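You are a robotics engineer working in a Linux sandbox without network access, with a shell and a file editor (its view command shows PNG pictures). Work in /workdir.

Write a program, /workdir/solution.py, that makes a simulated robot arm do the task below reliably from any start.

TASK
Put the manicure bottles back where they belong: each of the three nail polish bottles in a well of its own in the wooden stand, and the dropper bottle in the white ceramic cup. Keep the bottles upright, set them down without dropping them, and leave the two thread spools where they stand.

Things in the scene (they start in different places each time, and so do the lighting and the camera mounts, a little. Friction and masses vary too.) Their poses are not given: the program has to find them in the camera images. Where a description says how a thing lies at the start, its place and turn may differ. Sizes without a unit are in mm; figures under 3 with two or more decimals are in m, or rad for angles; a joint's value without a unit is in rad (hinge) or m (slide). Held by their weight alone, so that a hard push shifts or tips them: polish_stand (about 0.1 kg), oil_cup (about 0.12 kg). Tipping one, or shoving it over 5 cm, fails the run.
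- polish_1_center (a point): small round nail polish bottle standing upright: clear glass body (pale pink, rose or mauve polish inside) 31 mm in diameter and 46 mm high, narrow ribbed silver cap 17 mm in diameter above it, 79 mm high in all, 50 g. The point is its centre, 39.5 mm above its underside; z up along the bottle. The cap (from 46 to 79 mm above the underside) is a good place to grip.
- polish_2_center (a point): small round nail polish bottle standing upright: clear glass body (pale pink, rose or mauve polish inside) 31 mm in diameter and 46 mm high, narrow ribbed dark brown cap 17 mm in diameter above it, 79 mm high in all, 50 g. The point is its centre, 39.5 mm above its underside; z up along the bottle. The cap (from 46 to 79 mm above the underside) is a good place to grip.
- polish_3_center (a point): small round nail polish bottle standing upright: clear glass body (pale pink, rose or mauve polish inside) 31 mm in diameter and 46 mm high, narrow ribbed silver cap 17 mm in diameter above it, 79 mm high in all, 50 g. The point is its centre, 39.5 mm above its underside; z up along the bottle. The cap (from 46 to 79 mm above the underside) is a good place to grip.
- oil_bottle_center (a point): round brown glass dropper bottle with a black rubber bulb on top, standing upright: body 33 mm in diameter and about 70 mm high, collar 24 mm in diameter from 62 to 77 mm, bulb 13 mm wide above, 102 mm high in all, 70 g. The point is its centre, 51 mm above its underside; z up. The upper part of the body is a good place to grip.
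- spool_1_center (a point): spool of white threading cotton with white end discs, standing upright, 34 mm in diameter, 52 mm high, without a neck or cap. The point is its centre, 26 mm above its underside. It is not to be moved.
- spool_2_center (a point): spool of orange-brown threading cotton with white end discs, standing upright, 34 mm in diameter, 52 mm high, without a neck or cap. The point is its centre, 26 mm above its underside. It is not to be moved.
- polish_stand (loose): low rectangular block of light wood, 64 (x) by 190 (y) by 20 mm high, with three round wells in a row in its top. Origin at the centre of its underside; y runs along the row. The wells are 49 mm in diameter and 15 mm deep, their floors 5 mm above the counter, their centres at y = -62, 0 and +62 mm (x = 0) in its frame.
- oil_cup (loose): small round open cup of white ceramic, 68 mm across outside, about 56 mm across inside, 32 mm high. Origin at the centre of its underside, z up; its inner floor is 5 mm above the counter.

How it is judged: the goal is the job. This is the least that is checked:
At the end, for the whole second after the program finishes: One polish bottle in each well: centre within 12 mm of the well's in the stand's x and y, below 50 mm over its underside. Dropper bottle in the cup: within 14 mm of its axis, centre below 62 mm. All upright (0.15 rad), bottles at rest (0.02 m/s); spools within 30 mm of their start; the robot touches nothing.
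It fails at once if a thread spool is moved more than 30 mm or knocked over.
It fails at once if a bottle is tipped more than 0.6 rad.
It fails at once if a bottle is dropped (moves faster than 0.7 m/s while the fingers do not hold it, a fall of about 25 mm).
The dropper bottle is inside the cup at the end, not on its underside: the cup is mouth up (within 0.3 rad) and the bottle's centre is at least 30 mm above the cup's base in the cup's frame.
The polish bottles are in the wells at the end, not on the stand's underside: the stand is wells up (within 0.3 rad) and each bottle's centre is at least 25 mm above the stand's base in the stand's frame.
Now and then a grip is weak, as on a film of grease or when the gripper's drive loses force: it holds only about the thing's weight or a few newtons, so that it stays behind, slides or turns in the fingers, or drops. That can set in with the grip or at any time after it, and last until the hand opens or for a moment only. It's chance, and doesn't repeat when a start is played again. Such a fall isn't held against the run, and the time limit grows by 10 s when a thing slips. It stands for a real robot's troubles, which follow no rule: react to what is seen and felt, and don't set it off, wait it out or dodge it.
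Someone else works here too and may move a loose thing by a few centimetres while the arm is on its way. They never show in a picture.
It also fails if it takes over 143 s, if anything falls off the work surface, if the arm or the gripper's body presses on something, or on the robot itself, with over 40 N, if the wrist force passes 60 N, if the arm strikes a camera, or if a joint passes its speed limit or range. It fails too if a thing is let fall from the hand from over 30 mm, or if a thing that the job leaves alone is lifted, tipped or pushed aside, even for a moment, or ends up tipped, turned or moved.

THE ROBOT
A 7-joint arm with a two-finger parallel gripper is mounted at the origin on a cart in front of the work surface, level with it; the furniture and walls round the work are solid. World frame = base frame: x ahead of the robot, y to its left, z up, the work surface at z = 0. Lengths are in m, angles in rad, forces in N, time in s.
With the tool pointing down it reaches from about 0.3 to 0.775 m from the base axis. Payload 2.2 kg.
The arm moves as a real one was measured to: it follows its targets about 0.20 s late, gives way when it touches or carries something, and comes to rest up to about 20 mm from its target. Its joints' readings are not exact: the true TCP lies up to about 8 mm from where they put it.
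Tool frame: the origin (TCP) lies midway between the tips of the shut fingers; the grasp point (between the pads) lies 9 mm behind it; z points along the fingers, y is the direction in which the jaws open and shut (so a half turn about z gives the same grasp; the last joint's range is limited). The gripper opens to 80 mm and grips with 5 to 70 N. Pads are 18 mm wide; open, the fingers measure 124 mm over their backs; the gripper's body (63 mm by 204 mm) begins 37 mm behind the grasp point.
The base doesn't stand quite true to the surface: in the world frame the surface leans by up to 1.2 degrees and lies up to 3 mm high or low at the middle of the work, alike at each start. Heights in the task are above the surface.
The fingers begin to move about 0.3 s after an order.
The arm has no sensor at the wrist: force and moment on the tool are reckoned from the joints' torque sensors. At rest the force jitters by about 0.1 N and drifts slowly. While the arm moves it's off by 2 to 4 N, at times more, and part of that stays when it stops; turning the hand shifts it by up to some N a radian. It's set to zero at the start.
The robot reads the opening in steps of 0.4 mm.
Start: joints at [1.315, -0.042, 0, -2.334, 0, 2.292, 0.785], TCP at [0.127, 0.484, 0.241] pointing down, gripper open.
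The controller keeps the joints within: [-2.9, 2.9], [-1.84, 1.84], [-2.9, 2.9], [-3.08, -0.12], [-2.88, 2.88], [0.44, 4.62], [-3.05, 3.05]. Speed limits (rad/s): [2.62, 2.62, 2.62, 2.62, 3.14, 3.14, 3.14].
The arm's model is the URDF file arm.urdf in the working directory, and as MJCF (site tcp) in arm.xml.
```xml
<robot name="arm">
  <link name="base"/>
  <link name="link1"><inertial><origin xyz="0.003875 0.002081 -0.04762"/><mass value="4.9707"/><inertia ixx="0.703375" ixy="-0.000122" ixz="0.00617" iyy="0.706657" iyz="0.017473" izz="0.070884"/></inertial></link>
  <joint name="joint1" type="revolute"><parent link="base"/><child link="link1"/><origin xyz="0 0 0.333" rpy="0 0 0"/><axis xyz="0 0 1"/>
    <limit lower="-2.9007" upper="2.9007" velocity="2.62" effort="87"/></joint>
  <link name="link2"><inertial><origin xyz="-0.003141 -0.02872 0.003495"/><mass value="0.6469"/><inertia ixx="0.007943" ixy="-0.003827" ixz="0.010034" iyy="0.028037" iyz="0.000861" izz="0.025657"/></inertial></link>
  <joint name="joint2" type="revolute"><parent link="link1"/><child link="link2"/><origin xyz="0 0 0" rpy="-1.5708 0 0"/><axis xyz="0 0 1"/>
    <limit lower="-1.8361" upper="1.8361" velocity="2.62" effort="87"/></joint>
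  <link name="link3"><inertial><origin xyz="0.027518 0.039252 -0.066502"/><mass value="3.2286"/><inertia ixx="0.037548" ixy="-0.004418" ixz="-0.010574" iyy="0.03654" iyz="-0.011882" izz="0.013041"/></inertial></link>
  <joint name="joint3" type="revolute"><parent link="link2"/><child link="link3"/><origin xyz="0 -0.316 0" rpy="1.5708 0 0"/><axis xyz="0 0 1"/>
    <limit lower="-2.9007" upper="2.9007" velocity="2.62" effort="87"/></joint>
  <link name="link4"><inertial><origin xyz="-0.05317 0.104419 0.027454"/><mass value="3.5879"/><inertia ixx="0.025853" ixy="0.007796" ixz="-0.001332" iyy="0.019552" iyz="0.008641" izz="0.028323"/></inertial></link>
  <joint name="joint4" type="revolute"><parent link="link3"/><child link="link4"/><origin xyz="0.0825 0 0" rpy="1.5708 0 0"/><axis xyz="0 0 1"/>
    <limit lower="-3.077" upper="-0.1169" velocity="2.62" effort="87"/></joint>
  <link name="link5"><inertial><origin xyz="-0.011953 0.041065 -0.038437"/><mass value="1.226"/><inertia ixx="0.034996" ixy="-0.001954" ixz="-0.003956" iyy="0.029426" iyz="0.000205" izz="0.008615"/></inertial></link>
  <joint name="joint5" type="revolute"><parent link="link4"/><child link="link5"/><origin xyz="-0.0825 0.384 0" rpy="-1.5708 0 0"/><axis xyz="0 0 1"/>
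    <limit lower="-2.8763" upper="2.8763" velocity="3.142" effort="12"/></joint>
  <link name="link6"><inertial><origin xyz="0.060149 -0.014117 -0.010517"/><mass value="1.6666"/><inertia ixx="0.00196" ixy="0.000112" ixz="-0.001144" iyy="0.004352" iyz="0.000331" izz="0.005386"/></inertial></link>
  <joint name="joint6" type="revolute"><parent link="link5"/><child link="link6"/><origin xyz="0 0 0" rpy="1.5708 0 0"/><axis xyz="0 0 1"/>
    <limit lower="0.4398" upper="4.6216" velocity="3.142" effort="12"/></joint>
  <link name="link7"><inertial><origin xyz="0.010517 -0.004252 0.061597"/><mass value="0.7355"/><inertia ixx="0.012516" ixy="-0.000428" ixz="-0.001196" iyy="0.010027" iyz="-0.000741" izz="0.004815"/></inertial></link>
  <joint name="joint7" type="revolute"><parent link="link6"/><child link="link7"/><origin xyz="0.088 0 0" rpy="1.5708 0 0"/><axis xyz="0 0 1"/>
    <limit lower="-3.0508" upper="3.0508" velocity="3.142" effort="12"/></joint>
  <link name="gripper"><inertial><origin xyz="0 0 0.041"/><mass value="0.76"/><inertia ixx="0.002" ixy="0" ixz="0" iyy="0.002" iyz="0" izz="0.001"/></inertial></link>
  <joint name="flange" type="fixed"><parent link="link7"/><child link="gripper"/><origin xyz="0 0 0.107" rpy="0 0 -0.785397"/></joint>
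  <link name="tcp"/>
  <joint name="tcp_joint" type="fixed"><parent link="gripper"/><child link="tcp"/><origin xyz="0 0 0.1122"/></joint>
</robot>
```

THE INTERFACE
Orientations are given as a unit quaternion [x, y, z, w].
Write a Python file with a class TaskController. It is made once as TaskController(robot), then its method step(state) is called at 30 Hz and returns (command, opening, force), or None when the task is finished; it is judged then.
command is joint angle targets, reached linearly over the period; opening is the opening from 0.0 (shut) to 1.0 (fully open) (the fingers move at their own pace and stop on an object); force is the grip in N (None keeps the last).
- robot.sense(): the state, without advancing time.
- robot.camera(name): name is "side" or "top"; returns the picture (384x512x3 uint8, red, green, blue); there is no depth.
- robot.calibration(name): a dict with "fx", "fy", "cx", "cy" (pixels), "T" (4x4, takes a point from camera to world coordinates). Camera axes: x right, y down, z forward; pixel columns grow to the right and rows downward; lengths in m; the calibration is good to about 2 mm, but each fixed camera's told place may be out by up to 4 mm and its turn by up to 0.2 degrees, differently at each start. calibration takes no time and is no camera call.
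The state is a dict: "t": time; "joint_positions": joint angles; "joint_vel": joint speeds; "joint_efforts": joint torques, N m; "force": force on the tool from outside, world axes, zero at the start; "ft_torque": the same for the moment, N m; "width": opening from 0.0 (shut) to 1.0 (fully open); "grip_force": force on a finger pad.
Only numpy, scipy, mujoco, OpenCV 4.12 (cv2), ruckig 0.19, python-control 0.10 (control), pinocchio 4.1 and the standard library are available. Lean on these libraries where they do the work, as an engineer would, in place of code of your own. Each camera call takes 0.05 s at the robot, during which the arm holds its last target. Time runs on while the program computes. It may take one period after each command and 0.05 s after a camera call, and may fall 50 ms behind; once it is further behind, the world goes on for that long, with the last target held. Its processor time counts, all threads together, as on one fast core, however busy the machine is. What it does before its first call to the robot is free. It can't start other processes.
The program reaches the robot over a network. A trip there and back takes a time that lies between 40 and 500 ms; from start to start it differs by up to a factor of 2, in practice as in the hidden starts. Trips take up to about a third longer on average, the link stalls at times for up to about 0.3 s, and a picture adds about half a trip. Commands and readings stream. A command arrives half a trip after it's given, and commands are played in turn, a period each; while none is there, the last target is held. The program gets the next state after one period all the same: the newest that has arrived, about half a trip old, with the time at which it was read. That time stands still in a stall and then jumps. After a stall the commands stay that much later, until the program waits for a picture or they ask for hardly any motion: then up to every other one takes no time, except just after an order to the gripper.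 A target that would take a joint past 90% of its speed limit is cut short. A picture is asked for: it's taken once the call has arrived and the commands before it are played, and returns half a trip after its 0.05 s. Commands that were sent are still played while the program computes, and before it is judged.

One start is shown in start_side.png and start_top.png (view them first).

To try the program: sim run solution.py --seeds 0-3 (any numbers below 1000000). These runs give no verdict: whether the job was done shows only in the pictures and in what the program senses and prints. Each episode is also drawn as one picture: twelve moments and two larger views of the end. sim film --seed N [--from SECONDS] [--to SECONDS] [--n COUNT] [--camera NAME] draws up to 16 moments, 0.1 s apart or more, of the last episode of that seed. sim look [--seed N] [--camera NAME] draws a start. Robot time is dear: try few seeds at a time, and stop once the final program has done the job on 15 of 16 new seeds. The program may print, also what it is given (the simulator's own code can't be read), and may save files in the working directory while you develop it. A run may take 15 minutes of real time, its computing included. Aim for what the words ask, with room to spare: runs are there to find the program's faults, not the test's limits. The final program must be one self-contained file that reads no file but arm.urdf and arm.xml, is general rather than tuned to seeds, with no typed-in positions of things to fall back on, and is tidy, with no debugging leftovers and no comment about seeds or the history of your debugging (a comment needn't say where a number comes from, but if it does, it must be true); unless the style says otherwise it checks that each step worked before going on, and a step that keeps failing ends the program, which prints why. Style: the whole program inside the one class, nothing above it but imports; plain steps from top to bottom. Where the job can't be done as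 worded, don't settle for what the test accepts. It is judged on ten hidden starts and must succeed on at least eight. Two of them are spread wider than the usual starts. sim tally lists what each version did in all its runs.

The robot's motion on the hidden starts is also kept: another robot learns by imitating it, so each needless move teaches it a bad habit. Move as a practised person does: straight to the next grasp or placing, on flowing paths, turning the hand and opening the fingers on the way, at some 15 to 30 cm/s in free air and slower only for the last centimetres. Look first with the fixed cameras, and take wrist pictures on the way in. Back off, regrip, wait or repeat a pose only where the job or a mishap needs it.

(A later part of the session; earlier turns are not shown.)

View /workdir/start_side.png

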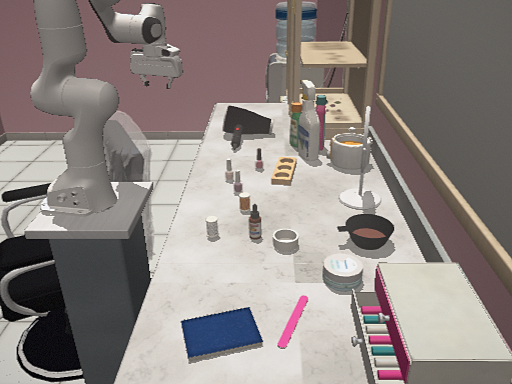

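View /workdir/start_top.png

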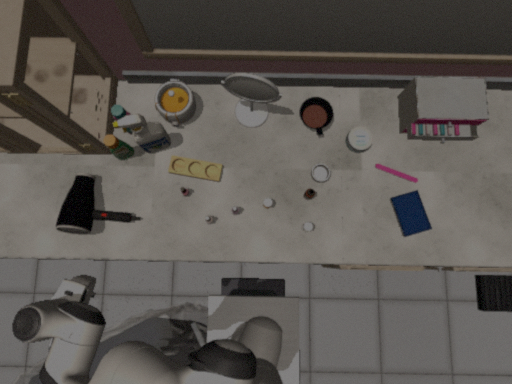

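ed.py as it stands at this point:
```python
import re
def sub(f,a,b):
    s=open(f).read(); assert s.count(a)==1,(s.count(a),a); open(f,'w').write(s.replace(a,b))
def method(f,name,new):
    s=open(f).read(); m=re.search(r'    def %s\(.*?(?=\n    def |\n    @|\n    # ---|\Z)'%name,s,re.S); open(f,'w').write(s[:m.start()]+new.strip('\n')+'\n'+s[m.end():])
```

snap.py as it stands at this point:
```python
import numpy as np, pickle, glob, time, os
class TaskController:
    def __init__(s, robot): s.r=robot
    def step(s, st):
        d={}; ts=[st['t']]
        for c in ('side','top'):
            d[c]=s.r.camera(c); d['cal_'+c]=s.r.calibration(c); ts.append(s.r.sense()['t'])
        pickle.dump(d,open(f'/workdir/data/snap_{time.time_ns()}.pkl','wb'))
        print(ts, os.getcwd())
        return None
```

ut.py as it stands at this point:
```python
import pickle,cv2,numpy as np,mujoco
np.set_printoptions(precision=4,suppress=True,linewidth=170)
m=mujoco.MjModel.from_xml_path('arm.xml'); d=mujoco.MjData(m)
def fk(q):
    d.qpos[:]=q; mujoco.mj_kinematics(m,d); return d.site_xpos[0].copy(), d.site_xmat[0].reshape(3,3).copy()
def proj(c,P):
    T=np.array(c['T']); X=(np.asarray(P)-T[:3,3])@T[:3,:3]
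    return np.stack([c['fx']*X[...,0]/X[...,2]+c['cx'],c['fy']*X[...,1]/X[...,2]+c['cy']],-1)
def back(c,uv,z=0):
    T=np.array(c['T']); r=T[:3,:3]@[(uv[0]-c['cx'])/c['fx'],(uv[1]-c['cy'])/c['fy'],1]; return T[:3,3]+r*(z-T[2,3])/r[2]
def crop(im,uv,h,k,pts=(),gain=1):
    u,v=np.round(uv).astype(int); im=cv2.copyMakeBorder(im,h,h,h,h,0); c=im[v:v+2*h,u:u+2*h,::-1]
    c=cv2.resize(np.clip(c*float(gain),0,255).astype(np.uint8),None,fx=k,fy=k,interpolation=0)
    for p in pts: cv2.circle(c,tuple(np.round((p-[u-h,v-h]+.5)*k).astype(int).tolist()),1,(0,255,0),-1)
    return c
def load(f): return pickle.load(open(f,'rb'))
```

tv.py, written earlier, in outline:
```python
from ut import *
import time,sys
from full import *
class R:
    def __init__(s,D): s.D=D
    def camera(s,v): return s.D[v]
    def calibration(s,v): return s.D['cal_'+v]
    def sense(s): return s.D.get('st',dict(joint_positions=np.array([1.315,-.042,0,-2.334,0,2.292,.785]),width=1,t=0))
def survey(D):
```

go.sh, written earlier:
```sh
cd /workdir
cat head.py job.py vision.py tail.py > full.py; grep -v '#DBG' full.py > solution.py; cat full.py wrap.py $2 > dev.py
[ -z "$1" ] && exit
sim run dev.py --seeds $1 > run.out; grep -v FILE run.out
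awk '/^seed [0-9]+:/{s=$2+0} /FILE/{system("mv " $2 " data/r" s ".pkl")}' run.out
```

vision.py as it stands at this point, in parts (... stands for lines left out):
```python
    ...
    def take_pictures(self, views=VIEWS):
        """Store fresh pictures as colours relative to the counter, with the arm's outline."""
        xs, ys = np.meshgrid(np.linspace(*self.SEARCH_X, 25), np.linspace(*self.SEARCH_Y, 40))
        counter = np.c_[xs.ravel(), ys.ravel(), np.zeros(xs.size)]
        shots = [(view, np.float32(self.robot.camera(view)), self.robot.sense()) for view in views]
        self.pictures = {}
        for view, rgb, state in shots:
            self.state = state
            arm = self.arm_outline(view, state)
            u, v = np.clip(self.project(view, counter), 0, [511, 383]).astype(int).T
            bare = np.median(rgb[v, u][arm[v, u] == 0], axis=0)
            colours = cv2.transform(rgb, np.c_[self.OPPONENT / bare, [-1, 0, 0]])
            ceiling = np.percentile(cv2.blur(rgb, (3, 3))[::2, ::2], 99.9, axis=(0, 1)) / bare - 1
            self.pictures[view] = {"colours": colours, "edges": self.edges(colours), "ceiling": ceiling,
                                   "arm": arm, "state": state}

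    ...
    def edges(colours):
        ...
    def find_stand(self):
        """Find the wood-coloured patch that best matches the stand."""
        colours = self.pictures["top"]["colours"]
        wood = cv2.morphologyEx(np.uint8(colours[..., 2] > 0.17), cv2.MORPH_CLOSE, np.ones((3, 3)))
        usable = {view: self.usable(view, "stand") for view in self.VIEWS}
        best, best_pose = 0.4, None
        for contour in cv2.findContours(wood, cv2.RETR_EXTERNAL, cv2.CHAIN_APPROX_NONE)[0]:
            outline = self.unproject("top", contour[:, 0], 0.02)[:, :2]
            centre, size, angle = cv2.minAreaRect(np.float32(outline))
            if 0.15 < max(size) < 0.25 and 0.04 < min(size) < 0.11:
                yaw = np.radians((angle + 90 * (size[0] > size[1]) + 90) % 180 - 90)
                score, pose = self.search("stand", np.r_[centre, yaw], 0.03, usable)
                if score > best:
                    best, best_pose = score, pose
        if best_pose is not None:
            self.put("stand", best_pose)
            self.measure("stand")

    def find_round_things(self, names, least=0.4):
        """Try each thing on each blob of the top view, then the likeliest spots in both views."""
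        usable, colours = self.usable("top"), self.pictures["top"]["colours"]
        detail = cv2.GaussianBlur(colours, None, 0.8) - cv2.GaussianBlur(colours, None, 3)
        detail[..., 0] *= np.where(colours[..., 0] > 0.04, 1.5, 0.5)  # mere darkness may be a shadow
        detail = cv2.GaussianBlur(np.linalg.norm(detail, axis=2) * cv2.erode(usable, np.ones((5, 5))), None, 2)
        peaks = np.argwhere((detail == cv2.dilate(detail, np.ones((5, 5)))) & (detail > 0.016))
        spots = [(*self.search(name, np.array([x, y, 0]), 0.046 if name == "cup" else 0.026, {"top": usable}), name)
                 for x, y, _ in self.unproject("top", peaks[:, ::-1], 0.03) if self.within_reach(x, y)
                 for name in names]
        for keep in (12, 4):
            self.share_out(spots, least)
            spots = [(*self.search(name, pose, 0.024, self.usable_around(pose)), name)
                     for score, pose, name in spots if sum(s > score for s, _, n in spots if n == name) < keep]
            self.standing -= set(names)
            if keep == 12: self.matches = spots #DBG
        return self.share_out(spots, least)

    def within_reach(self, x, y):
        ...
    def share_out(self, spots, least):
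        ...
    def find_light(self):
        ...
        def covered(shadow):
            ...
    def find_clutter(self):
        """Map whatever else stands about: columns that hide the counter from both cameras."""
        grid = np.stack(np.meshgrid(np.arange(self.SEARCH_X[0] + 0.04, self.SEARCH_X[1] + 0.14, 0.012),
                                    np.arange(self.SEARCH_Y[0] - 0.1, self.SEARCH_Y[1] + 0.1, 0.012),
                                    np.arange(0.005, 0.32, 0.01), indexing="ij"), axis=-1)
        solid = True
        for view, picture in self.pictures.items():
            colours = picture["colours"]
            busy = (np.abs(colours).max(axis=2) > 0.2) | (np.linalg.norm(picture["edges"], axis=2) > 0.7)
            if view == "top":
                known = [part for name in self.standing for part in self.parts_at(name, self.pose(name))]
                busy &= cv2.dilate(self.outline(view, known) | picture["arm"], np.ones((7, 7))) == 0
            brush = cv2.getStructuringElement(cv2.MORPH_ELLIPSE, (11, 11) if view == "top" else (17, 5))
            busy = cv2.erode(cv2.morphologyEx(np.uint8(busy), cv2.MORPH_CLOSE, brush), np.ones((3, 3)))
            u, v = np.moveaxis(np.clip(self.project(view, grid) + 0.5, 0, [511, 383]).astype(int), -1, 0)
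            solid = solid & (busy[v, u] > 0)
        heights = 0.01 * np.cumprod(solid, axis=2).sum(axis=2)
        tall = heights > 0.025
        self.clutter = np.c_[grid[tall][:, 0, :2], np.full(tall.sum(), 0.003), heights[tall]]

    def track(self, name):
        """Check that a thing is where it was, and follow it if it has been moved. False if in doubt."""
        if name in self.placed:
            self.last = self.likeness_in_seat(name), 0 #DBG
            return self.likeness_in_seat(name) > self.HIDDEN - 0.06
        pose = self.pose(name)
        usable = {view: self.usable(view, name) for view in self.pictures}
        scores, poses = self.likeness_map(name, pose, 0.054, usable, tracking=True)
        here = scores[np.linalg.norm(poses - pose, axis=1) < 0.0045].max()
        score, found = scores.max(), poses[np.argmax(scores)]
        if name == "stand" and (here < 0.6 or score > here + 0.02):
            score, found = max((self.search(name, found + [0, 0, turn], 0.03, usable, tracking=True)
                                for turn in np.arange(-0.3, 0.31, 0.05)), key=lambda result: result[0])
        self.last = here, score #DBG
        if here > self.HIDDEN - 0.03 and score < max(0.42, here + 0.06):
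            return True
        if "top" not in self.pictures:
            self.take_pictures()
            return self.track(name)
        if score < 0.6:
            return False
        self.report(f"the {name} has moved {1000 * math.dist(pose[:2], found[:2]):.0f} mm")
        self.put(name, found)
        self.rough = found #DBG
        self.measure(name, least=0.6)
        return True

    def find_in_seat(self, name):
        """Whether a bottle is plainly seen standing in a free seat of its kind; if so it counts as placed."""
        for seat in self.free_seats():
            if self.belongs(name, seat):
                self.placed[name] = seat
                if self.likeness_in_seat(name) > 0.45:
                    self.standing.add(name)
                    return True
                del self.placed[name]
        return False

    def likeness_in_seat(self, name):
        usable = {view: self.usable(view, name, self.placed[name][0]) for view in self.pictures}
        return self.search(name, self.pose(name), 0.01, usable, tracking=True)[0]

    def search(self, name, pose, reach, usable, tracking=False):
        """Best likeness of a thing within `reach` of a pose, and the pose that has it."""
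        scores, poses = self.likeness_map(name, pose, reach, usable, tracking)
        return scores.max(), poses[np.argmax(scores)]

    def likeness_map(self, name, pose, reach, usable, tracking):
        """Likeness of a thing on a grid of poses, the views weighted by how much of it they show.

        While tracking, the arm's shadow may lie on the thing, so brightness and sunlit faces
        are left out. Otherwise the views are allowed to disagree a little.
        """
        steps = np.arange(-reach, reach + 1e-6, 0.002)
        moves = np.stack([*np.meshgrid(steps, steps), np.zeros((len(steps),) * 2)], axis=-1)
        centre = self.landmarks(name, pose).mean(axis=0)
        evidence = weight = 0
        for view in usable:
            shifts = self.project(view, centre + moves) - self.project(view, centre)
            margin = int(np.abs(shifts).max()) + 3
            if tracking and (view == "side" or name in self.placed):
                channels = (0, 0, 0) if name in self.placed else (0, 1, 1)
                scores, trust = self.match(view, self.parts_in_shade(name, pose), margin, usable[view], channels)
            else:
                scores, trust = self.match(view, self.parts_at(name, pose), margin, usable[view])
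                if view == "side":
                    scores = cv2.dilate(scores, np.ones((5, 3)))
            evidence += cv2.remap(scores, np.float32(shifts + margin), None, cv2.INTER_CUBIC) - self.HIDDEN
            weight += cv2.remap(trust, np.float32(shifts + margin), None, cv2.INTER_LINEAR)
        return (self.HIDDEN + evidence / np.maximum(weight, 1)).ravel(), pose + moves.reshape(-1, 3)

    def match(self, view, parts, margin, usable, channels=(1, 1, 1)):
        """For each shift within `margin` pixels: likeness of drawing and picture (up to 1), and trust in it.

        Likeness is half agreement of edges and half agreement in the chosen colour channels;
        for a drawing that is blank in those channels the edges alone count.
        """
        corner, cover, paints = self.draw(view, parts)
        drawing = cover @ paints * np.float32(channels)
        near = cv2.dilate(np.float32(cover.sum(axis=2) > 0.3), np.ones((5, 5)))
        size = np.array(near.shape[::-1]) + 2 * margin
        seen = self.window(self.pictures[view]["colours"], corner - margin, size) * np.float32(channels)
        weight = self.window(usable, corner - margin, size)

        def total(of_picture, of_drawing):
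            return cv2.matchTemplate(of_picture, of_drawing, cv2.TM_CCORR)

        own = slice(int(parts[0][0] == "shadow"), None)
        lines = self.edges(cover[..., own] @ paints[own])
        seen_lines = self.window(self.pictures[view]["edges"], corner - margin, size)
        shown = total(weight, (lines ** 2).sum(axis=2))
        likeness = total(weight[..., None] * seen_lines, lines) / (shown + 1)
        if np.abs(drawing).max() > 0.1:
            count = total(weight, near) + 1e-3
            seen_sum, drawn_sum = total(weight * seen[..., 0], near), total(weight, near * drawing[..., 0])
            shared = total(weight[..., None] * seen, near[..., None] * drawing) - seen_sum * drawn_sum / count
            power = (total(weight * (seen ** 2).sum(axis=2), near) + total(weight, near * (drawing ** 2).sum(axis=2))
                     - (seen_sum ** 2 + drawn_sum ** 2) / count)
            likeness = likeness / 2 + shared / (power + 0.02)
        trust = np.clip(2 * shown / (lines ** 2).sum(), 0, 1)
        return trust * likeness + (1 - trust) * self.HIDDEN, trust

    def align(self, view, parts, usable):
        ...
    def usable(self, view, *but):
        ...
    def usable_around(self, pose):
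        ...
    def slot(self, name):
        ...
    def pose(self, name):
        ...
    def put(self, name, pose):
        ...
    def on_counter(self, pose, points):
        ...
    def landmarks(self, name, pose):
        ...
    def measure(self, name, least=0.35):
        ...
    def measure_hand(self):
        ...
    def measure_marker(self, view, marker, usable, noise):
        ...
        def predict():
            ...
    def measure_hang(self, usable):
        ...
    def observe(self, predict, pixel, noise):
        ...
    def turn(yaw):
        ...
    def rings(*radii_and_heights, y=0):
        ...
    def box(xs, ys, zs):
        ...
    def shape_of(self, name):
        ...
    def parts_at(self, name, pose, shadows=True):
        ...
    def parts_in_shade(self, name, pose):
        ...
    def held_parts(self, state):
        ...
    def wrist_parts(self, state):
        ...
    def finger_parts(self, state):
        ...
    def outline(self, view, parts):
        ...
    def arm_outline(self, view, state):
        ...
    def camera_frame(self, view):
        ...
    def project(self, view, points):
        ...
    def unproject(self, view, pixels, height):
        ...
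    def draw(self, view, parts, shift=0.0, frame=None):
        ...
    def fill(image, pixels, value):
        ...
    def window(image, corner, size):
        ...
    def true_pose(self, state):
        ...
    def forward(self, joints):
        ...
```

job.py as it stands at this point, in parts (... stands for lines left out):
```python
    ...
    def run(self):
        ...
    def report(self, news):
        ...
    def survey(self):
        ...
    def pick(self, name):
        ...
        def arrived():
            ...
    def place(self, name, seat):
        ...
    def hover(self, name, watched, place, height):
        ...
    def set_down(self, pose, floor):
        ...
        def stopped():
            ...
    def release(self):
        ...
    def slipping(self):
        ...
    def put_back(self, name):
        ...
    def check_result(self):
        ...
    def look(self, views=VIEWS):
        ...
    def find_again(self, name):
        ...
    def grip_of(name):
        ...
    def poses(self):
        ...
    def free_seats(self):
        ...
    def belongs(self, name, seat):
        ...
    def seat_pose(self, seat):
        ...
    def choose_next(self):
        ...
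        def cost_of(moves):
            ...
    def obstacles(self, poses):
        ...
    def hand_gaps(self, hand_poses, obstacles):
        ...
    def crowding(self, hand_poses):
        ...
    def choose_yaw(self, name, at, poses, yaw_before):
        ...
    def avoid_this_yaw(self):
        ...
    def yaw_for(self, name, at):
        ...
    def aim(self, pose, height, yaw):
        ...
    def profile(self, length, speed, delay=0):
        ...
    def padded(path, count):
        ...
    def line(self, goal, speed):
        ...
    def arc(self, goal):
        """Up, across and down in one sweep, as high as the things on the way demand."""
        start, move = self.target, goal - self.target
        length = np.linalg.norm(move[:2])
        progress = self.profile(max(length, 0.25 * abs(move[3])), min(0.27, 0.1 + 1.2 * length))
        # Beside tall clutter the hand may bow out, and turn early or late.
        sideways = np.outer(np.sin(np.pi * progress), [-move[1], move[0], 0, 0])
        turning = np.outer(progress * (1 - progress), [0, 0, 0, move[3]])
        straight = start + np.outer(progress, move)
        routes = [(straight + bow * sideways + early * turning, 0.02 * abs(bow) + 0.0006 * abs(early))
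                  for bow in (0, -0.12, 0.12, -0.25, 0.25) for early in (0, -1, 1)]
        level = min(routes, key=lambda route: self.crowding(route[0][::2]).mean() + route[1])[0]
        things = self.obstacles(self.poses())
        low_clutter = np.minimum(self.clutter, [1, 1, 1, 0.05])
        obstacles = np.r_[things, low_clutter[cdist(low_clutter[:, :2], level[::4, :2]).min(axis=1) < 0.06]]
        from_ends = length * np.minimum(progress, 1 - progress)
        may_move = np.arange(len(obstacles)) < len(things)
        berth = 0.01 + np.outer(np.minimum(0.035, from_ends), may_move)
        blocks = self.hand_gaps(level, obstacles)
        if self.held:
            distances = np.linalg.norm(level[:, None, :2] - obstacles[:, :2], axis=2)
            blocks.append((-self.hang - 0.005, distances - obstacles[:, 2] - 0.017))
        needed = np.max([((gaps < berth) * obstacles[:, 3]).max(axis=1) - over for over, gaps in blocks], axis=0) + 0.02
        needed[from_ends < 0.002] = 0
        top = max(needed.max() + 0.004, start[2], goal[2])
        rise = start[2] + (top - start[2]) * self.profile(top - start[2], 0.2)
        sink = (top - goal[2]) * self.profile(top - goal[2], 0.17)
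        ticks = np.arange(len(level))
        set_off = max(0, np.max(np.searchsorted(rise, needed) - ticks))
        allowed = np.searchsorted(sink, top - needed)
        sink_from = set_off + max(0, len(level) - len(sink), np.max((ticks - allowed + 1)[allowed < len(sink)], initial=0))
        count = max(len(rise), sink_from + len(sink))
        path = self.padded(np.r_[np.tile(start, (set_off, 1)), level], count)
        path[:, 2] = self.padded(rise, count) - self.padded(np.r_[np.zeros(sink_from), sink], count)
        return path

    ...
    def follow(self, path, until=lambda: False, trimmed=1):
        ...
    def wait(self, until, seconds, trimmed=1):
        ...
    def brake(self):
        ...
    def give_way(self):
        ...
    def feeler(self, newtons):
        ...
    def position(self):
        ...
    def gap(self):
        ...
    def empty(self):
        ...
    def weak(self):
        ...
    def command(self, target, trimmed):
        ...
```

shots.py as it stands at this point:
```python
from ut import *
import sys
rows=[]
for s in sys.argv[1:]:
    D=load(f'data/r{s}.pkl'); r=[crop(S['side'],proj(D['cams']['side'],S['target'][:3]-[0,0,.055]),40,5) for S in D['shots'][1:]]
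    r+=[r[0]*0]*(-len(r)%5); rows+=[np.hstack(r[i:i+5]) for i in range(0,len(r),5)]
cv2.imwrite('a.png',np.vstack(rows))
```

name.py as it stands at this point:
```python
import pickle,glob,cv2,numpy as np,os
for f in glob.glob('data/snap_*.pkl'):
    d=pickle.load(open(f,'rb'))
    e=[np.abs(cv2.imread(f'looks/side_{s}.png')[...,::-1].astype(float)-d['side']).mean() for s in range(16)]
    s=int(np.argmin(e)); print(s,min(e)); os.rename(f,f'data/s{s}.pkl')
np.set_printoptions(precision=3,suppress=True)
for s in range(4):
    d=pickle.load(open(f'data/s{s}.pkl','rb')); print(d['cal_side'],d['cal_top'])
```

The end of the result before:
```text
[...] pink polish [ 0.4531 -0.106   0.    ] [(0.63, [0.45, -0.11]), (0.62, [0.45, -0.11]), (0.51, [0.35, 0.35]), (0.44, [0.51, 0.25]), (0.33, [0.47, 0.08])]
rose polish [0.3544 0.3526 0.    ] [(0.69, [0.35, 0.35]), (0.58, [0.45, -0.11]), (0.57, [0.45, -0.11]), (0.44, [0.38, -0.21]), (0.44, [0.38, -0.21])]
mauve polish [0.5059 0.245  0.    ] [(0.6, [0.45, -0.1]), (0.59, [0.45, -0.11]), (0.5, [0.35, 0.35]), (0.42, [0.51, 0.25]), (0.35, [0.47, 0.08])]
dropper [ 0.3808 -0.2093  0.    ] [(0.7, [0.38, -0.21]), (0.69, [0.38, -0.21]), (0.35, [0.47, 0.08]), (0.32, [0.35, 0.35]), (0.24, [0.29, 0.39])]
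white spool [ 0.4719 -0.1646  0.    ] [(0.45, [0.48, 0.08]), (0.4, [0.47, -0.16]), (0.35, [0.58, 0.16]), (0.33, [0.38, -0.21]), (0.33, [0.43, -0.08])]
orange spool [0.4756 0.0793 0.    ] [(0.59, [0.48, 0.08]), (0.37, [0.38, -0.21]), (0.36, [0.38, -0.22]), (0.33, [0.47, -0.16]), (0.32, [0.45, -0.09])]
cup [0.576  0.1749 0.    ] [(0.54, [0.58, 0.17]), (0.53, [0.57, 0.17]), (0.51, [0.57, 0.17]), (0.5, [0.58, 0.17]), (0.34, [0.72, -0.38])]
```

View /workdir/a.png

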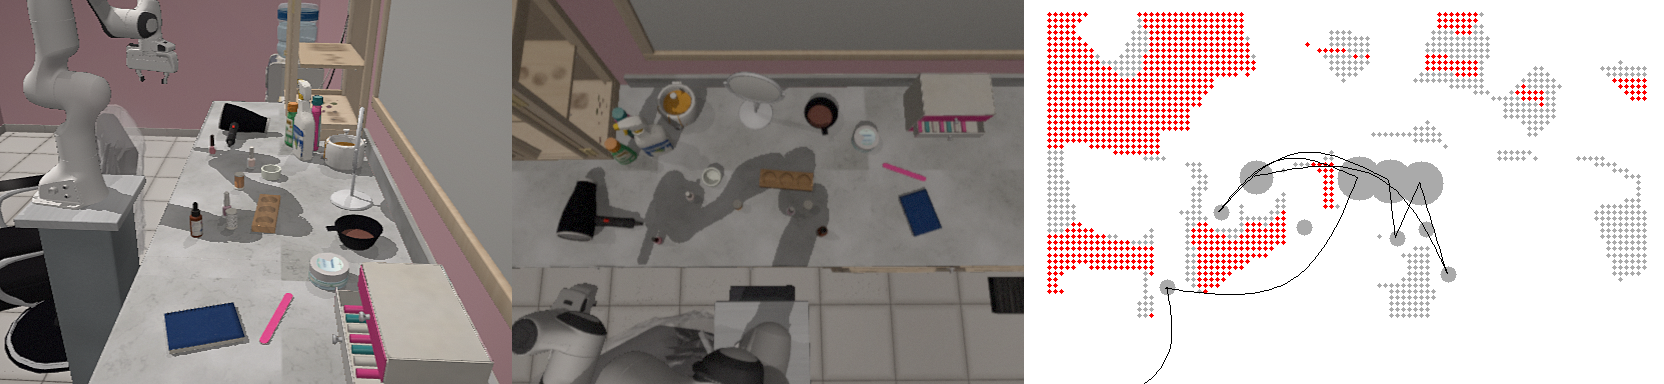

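```bash
cd /workdir; python - <<'E'
from ed import *
f='vision.py'
sub(f,'''            bare = np.median(rgb[v, u][arm[v, u] == 0], axis=0)
''','''            samples = rgb[v, u][arm[v, u] == 0]
            bare = np.median(samples[samples[:, 1] > 0.8 * np.percentile(samples[:, 1], 80)], axis=0)
''')
sub(f,'''        wood = cv2.morphologyEx(np.uint8(colours[..., 2] > 0.17), cv2.MORPH_CLOSE, np.ones((3, 3)))
''','''        wood = np.uint8(colours[..., 2] > 0.03 + 0.15 * (1 + colours[..., 0]))
        wood = cv2.morphologyEx(wood, cv2.MORPH_CLOSE, np.ones((3, 3)))
''')
sub(f,'''        detail[..., 0] *= np''','''        detail /= np.maximum(0.5, 1 + cv2.GaussianBlur(colours[..., 0], None, 5))[..., None]
        detail[..., 0] *= np''')
sub(f,'''                scores, trust = self.match(view, self.parts_at(name, pose), margin, usable[view])
''','''                scores, trust = self.match(view, self.parts_at(name, pose), margin, usable[view])
                if self.in_shade(view, centre):
                    shaded = self.match(view, self.parts_in_shade(name, pose), margin, usable[view], (0, 1, 1))[0]
                    scores = np.maximum(scores, 0.9 * shaded)
''')
sub(f,'''        While tracking, the arm's shadow may lie on the thing, so brightness and sunlit faces
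        are left out. Otherwise the views are allowed to disagree a little.''','''        Where a shadow may lie on the thing, as the arm's does while tracking, brightness and
        sunlit faces are left out. When not tracking, the views may disagree a little.''')
sub(f,'''    def match(''','''    def in_shade(self, view, point):
        around = self.window(self.pictures[view]["colours"], self.project(view, point).round() - 13, (27, 27))
        return np.mean(around[..., 0] < -0.2) > 0.45

    def match(''')
sub(f,'''                known = [part''','''                no_shadow = (np.abs(colours[..., 1:]).max(axis=2) > 0.12) | (np.abs(colours[..., 0] + 0.24) > 0.38)
                known = [part''')
sub(f,'''                busy &= cv2.dilate(self.outline(view, known) | picture["arm"], np.ones((7, 7))) == 0
''','''                busy &= cv2.dilate(self.outline(view, known) | picture["arm"], np.ones((7, 7))) == 0
                busy &= cv2.blur(np.float32(busy & no_shadow), (27, 27)) > 0.015
''')
method(f,'likeness_in_seat','''
    def likeness_in_seat(self, name):
        """Likeness of a placed bottle in the view that speaks most clearly for or against it."""
        holder = self.placed[name][0]
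        scores = [self.search(name, self.pose(name), 0.01, {view: self.usable(view, name, holder)}, tracking=True)[0]
                  for view in self.pictures]
        return max(scores, key=lambda score: abs(score - self.HIDDEN))
''')
sub(f,'> self.HIDDEN - 0.06','> 0.15')
sub(f,'self.likeness_in_seat(name) > 0.45','self.likeness_in_seat(name) > 0.52')
sub('job.py','''        sink_from = set_off + max(0, len(level) - len(sink), np.max((ticks - allowed + 1)[allowed < len(sink)], initial=0))
''','''        earliest = np.max((ticks - allowed + 1)[allowed < len(sink)], initial=0)
        sink_from = set_off + max(earliest, len(level) - len(sink))
''')
E
bash go.sh; for s in $(seq 200 269); do f=$(sim look --seed $s --camera top | cut -d' ' -f2); mv $f looks/top_$s.png; done
python - <<'E'
import cv2,numpy as np
R=[]
for s in range(200,270):
    im=cv2.imread(f'looks/top_{s}.png'); g=im[150:255,150:380,1].astype(float); R.append(((g<.8*np.percentile(g,85)).mean(),s,im))
R.sort(key=lambda r:-r[0]); print([(s,round(float(a),2)) for a,s,_ in R[:12]])
I=[cv2.putText(cv2.resize(im[90:280,110:410],None,fx=1.6,fy=1.6),str(s),(5,25),0,.8,(0,0,255),2) for _,s,im in R[:12]]; cv2.imwrite('a.png',np.vstack([np.hstack(I[i:i+4]) for i in (0,4,8)]))
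E
```

View /workdir/a.png

```text
[(205, 0.33), (258, 0.32), (234, 0.27), (203, 0.27), (267, 0.26), (257, 0.25), (204, 0.19), (207, 0.13), (233, 0.12), (218, 0.11), (266, 0.1), (211, 0.08)]
```

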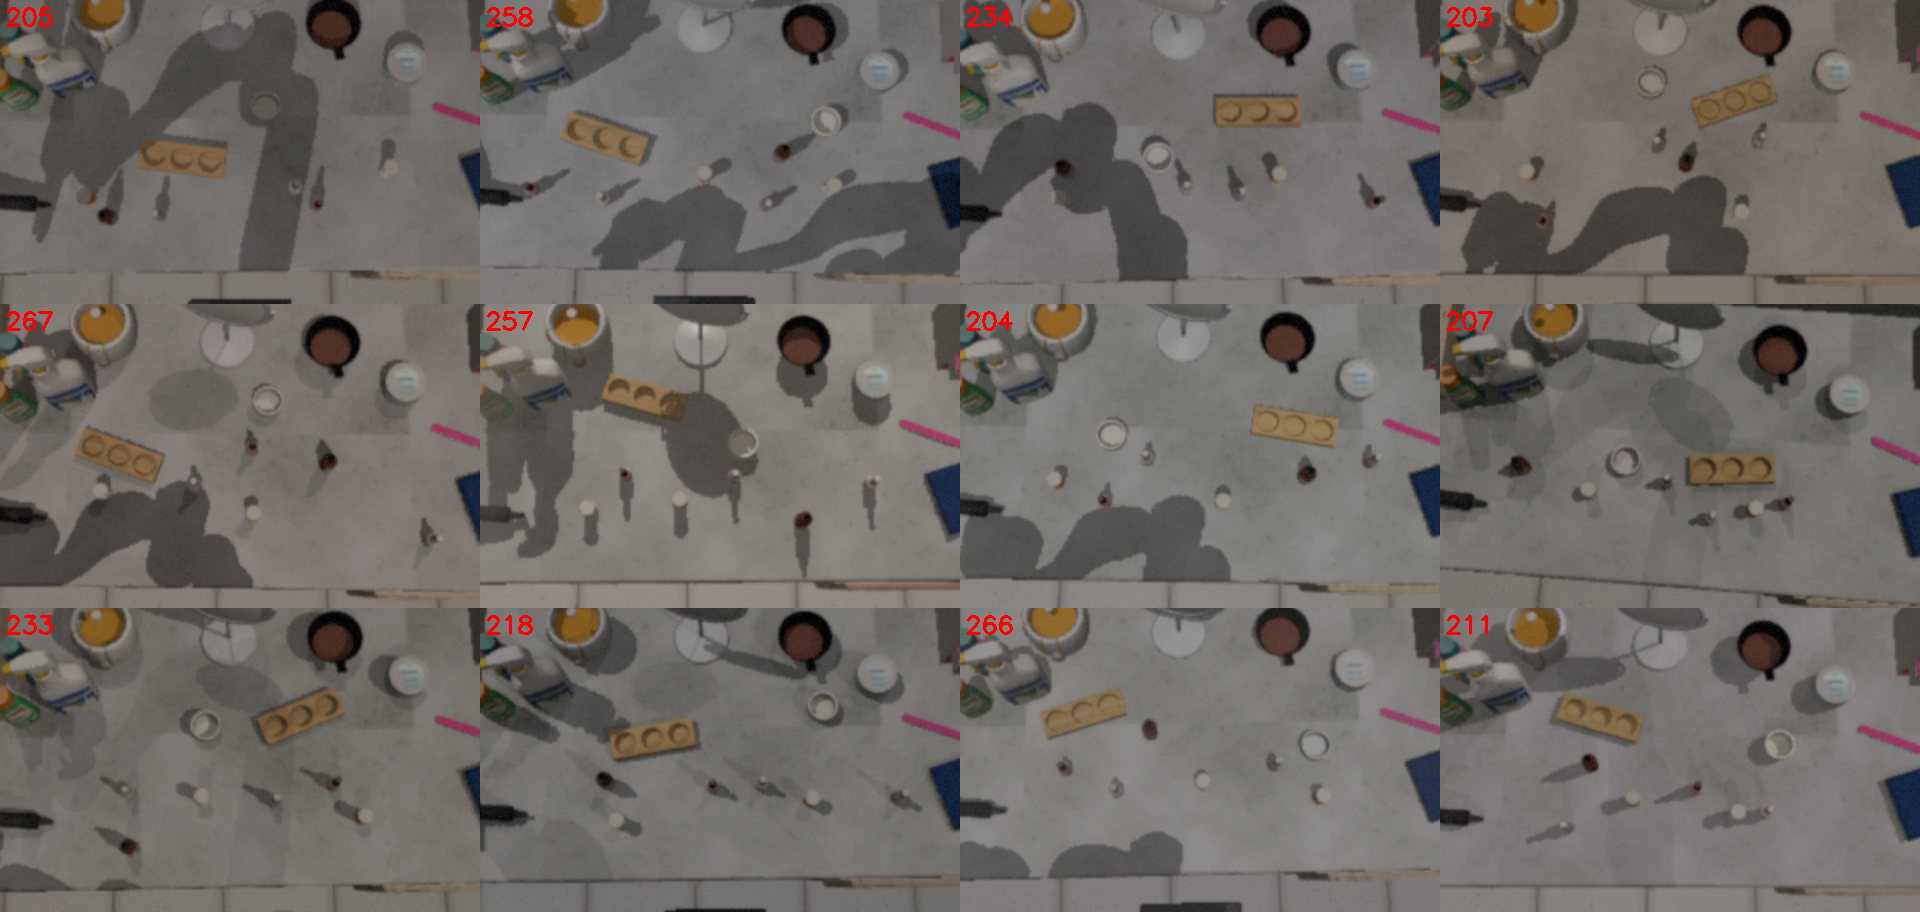

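```bash
cd /workdir; for s in 205 258 234 203 267 257 207 233 218; do sim run snap.py --seeds $s >/dev/null; mv data/snap_*.pkl data/s$s.pkl; done
python - <<'E'
from ut import *
for s in (106,101):
    D=load(f'data/r{s}.pkl'); S=D['shots'][0]; pickle.dump({**{v:S[v] for v in('top','side')},**{'cal_'+v:D['cams'][v] for v in('top','side')}},open(f'data/s{s}.pkl','wb'))
E
cat > tv2.py <<'E'
from tv import *
from multiprocessing import Pool
def job(s):
    D=load(f'data/s{s}.pkl'); c=TaskController(R(D)); t=time.process_time()
    try: c.survey()
    except RuntimeError as e: print(s,e)
    t=time.process_time()-t; o=[]
    for n in c.THINGS[:-1]:
        a=[m[0] for m in c.matches if m[2]==n and np.linalg.norm(m[1]-c.pose(n))<.01]
        f=[m[0] for m in c.matches if m[2]==n and all(np.linalg.norm(m[1]-c.pose(k))>.035 for k in c.THINGS[:-1])]
        o.append('%.2f/%.2f'%(max(a+[0]),max(f+[0])))
    print(s,'%.1fs'%t,*o,c.shadow,c.x[19:22]*1000,[(b[0],b[1],b[4]) for b in c.obs if b[5]>9],flush=True)
    I=[]
    for v,(x0,x1,y0,y1) in dict(top=(120,400,110,280),side=(170,340,125,295)).items():
        im=cv2.resize(cv2.convertScaleAbs(D[v][y0:y1,x0:x1,::-1],alpha=1.5 if v=='top' else 1.1),None,fx=2.2,fy=2.2,interpolation=2)
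        for n in c.standing:
            px=(np.vstack([c.project(v,p) for _,p in c.parts_at(n,c.pose(n),False)])-[x0,y0]+.5)*2.2; cv2.polylines(im,[cv2.convexHull(np.int32(px))],True,(0,255,0))
            if v=='top': cv2.putText(im,n[:2],np.int32(px.max(0)).tolist(),0,.45,(255,0,0))
        if v=='top':
            for x,y,r,h in c.clutter[c.clutter[:,3]>.115]: cv2.circle(im,np.int32((c.project(v,np.array([x,y,0]))-[x0,y0]+.5)*2.2).tolist(),1,(0,0,255),-1)
        I.append(im)
    return cv2.putText(np.hstack(I),s,(5,365),0,.8,(0,0,255),2)
I=Pool(4).map(job,sys.argv[1:])[:10]; cv2.imwrite('a.png',np.vstack([np.hstack(I[i:i+2]) for i in range(0,len(I),2)]))
E
OMP_NUM_THREADS=1 python tv2.py 205 258 234 203 267 257 207 233 106 11 218 101 0 1 2 3 4 5 6 7 8 9 10 12 13 14 15
```

View /workdir/a.png

```text
207 5.9s 0.75/0.35 0.85/0.34 0.77/0.33 0.70/0.30 0.76/0.43 0.82/0.39 0.79/0.55 [-0.13  0.5 ] [-0.2592 -2.2382 -7.058 ] []
234 8.3s 0.77/0.32 0.83/0.21 0.76/0.31 0.72/0.24 0.77/0.58 0.80/0.37 0.83/0.78 [0.8  0.25] [-0.5289 -2.6565 -9.1987] []
267 9.0s 0.76/0.33 0.81/0.33 0.69/0.33 0.78/0.27 0.59/0.45 0.79/0.33 0.77/0.54 [0.5  0.08] [ -1.0283  -4.6173 -10.6036] []
205 9.1s 0.73/0.27 0.80/0.30 0.77/0.30 0.75/0.30 0.75/0.62 0.72/0.29 0.00/0.52 [ 1.03 -0.2 ] [  0.1006   2.0938 -10.5846] []
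233 7.5s 0.64/0.40 0.81/0.25 0.74/0.41 0.74/0.27 0.78/0.57 0.80/0.31 0.92/0.82 [0.42 0.78] [-1.5748 -3.2683 -8.9862] []
257 9.3s 0.74/0.29 0.78/0.00 0.70/0.28 0.76/0.27 0.77/0.65 0.80/0.32 1.00/0.63 [-1.25 -0.05] [-1.116  -8.0015 -8.0641] [('dropper', 'side', array([ 0.47, -2.3 ]))]
258 9.3s 0.75/0.36 0.69/0.39 0.68/0.35 0.78/0.32 0.60/0.45 0.78/0.26 0.69/0.51 [ 0.42 -0.7 ] [-0.2482 -0.5136 -9.2814] []
0 4.4s 0.71/0.34 0.85/0.34 0.87/0.36 0.70/0.39 0.79/0.33 0.83/0.30 0.82/0.32 [ 0.   -0.16] [ 0.0355 -7.1611 -7.1271] []
1 4.7s 0.74/0.32 0.87/0.33 0.78/0.28 0.78/0.32 0.72/0.38 0.84/0.32 0.79/0.58 [-0.11  0.16] [-1.0601 -3.8688 -8.7586] []
2 5.8s 0.78/0.35 0.85/0.36 0.82/0.35 0.79/0.36 0.75/0.51 0.81/0.37 0.85/0.35 [-0.03 -0.47] [ 0.4322 -4.7083 -9.1903] []
218 16.8s 0.74/0.39 0.83/0.26 0.81/0.24 0.81/0.32 0.76/0.51 0.81/0.39 0.78/0.61 [-0.25 -0.55] [  0.9269  -8.391  -10.1142] []
3 4.7s 0.84/0.30 0.89/0.30 0.90/0.30 0.86/0.34 0.79/0.39 0.81/0.30 0.82/0.34 [-0.11 -0.03] [ -0.5063   0.5507 -12.7974] []
106 25.6s 0.68/0.38 0.69/0.30 0.58/0.36 0.72/0.30 0.54/0.45 0.70/0.30 0.57/0.57 [2.96 0.17] [ -0.8447   0.1565 -13.9397] []
101 5.3s 0.86/0.32 0.90/0.36 0.88/0.35 0.84/0.38 0.82/0.40 0.82/0.30 0.86/0.35 [0.   0.19] [ -0.7636   2.1994 -10.4417] []
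4 4.7s 0.80/0.34 0.90/0.38 0.88/0.37 0.85/0.41 0.83/0.40 0.88/0.28 0.82/0.51 [-0.03 -0.11] [-0.5632 -8.6677 -4.9456] []
203 could not find: cup, pink polish
203 34.9s 0.00/0.37 0.71/0.20 0.44/0.37 0.62/0.21 0.54/0.40 0.67/0.25 0.35/0.36 [-2.38  2.39] [-0.5032 -5.0488 -8.6498] []
6 5.1s 0.83/0.32 0.89/0.36 0.88/0.35 0.84/0.35 0.79/0.35 0.87/0.27 0.83/0.36 [-0.11 -0.03] [ -0.1233  -1.433  -10.8077] []
11 7.4s 0.75/0.24 0.83/0.28 0.80/0.23 0.80/0.29 0.68/0.48 0.81/0.32 0.69/0.67 [-0.5 -0.5] [ 0.2353 -7.5595 -9.5872] []
5 5.9s 0.84/0.34 0.90/0.36 0.88/0.36 0.88/0.38 0.75/0.35 0.82/0.23 0.85/0.32 [-0.08 -0.08] [-0.2179  1.0715 -7.0295] []
8 6.1s 0.83/0.31 0.89/0.33 0.88/0.33 0.85/0.37 0.86/0.36 0.87/0.27 0.83/0.39 [-0.03 -0.05] [-0.7433 -2.4785 -9.7536] []
10 4.3s 0.77/0.30 0.91/0.33 0.80/0.30 0.80/0.35 0.63/0.51 0.84/0.30 0.75/0.41 [0.08 0.05] [ 0.1826 -9.2506 -9.9082] []
7 5.7s 0.84/0.31 0.91/0.34 0.89/0.34 0.84/0.38 0.82/0.37 0.83/0.30 0.85/0.38 [-0.08  0.  ] [ -0.3188  -3.5637 -10.9466] []
13 5.2s 0.83/0.41 0.81/0.38 0.85/0.40 0.85/0.34 0.78/0.38 0.85/0.25 0.87/0.40 [-0.03 -0.11] [  0.2137  -8.2894 -11.4934] []
9 5.7s 0.81/0.39 0.86/0.35 0.84/0.39 0.83/0.36 0.77/0.42 0.83/0.27 0.83/0.38 [-0.2  0. ] [ 0.107  -7.7794 -8.244 ] []
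15 4.6s 0.83/0.29 0.91/0.32 0.84/0.30 0.84/0.33 0.78/0.43 0.78/0.26 0.86/0.34 [0.   0.16] [-0.5752 -4.8836 -7.9024] []
12 5.6s 0.85/0.34 0.86/0.37 0.87/0.36 0.82/0.38 0.76/0.40 0.80/0.29 0.80/0.38 [-0.08 -0.03] [-0.5416  0.3408 -6.5392] []
14 5.1s 0.75/0.30 0.83/0.31 0.78/0.29 0.82/0.34 0.71/0.38 0.80/0.30 0.78/0.34 [0.2 0.2] [-1.0769 -1.2007 -7.4101] []
```

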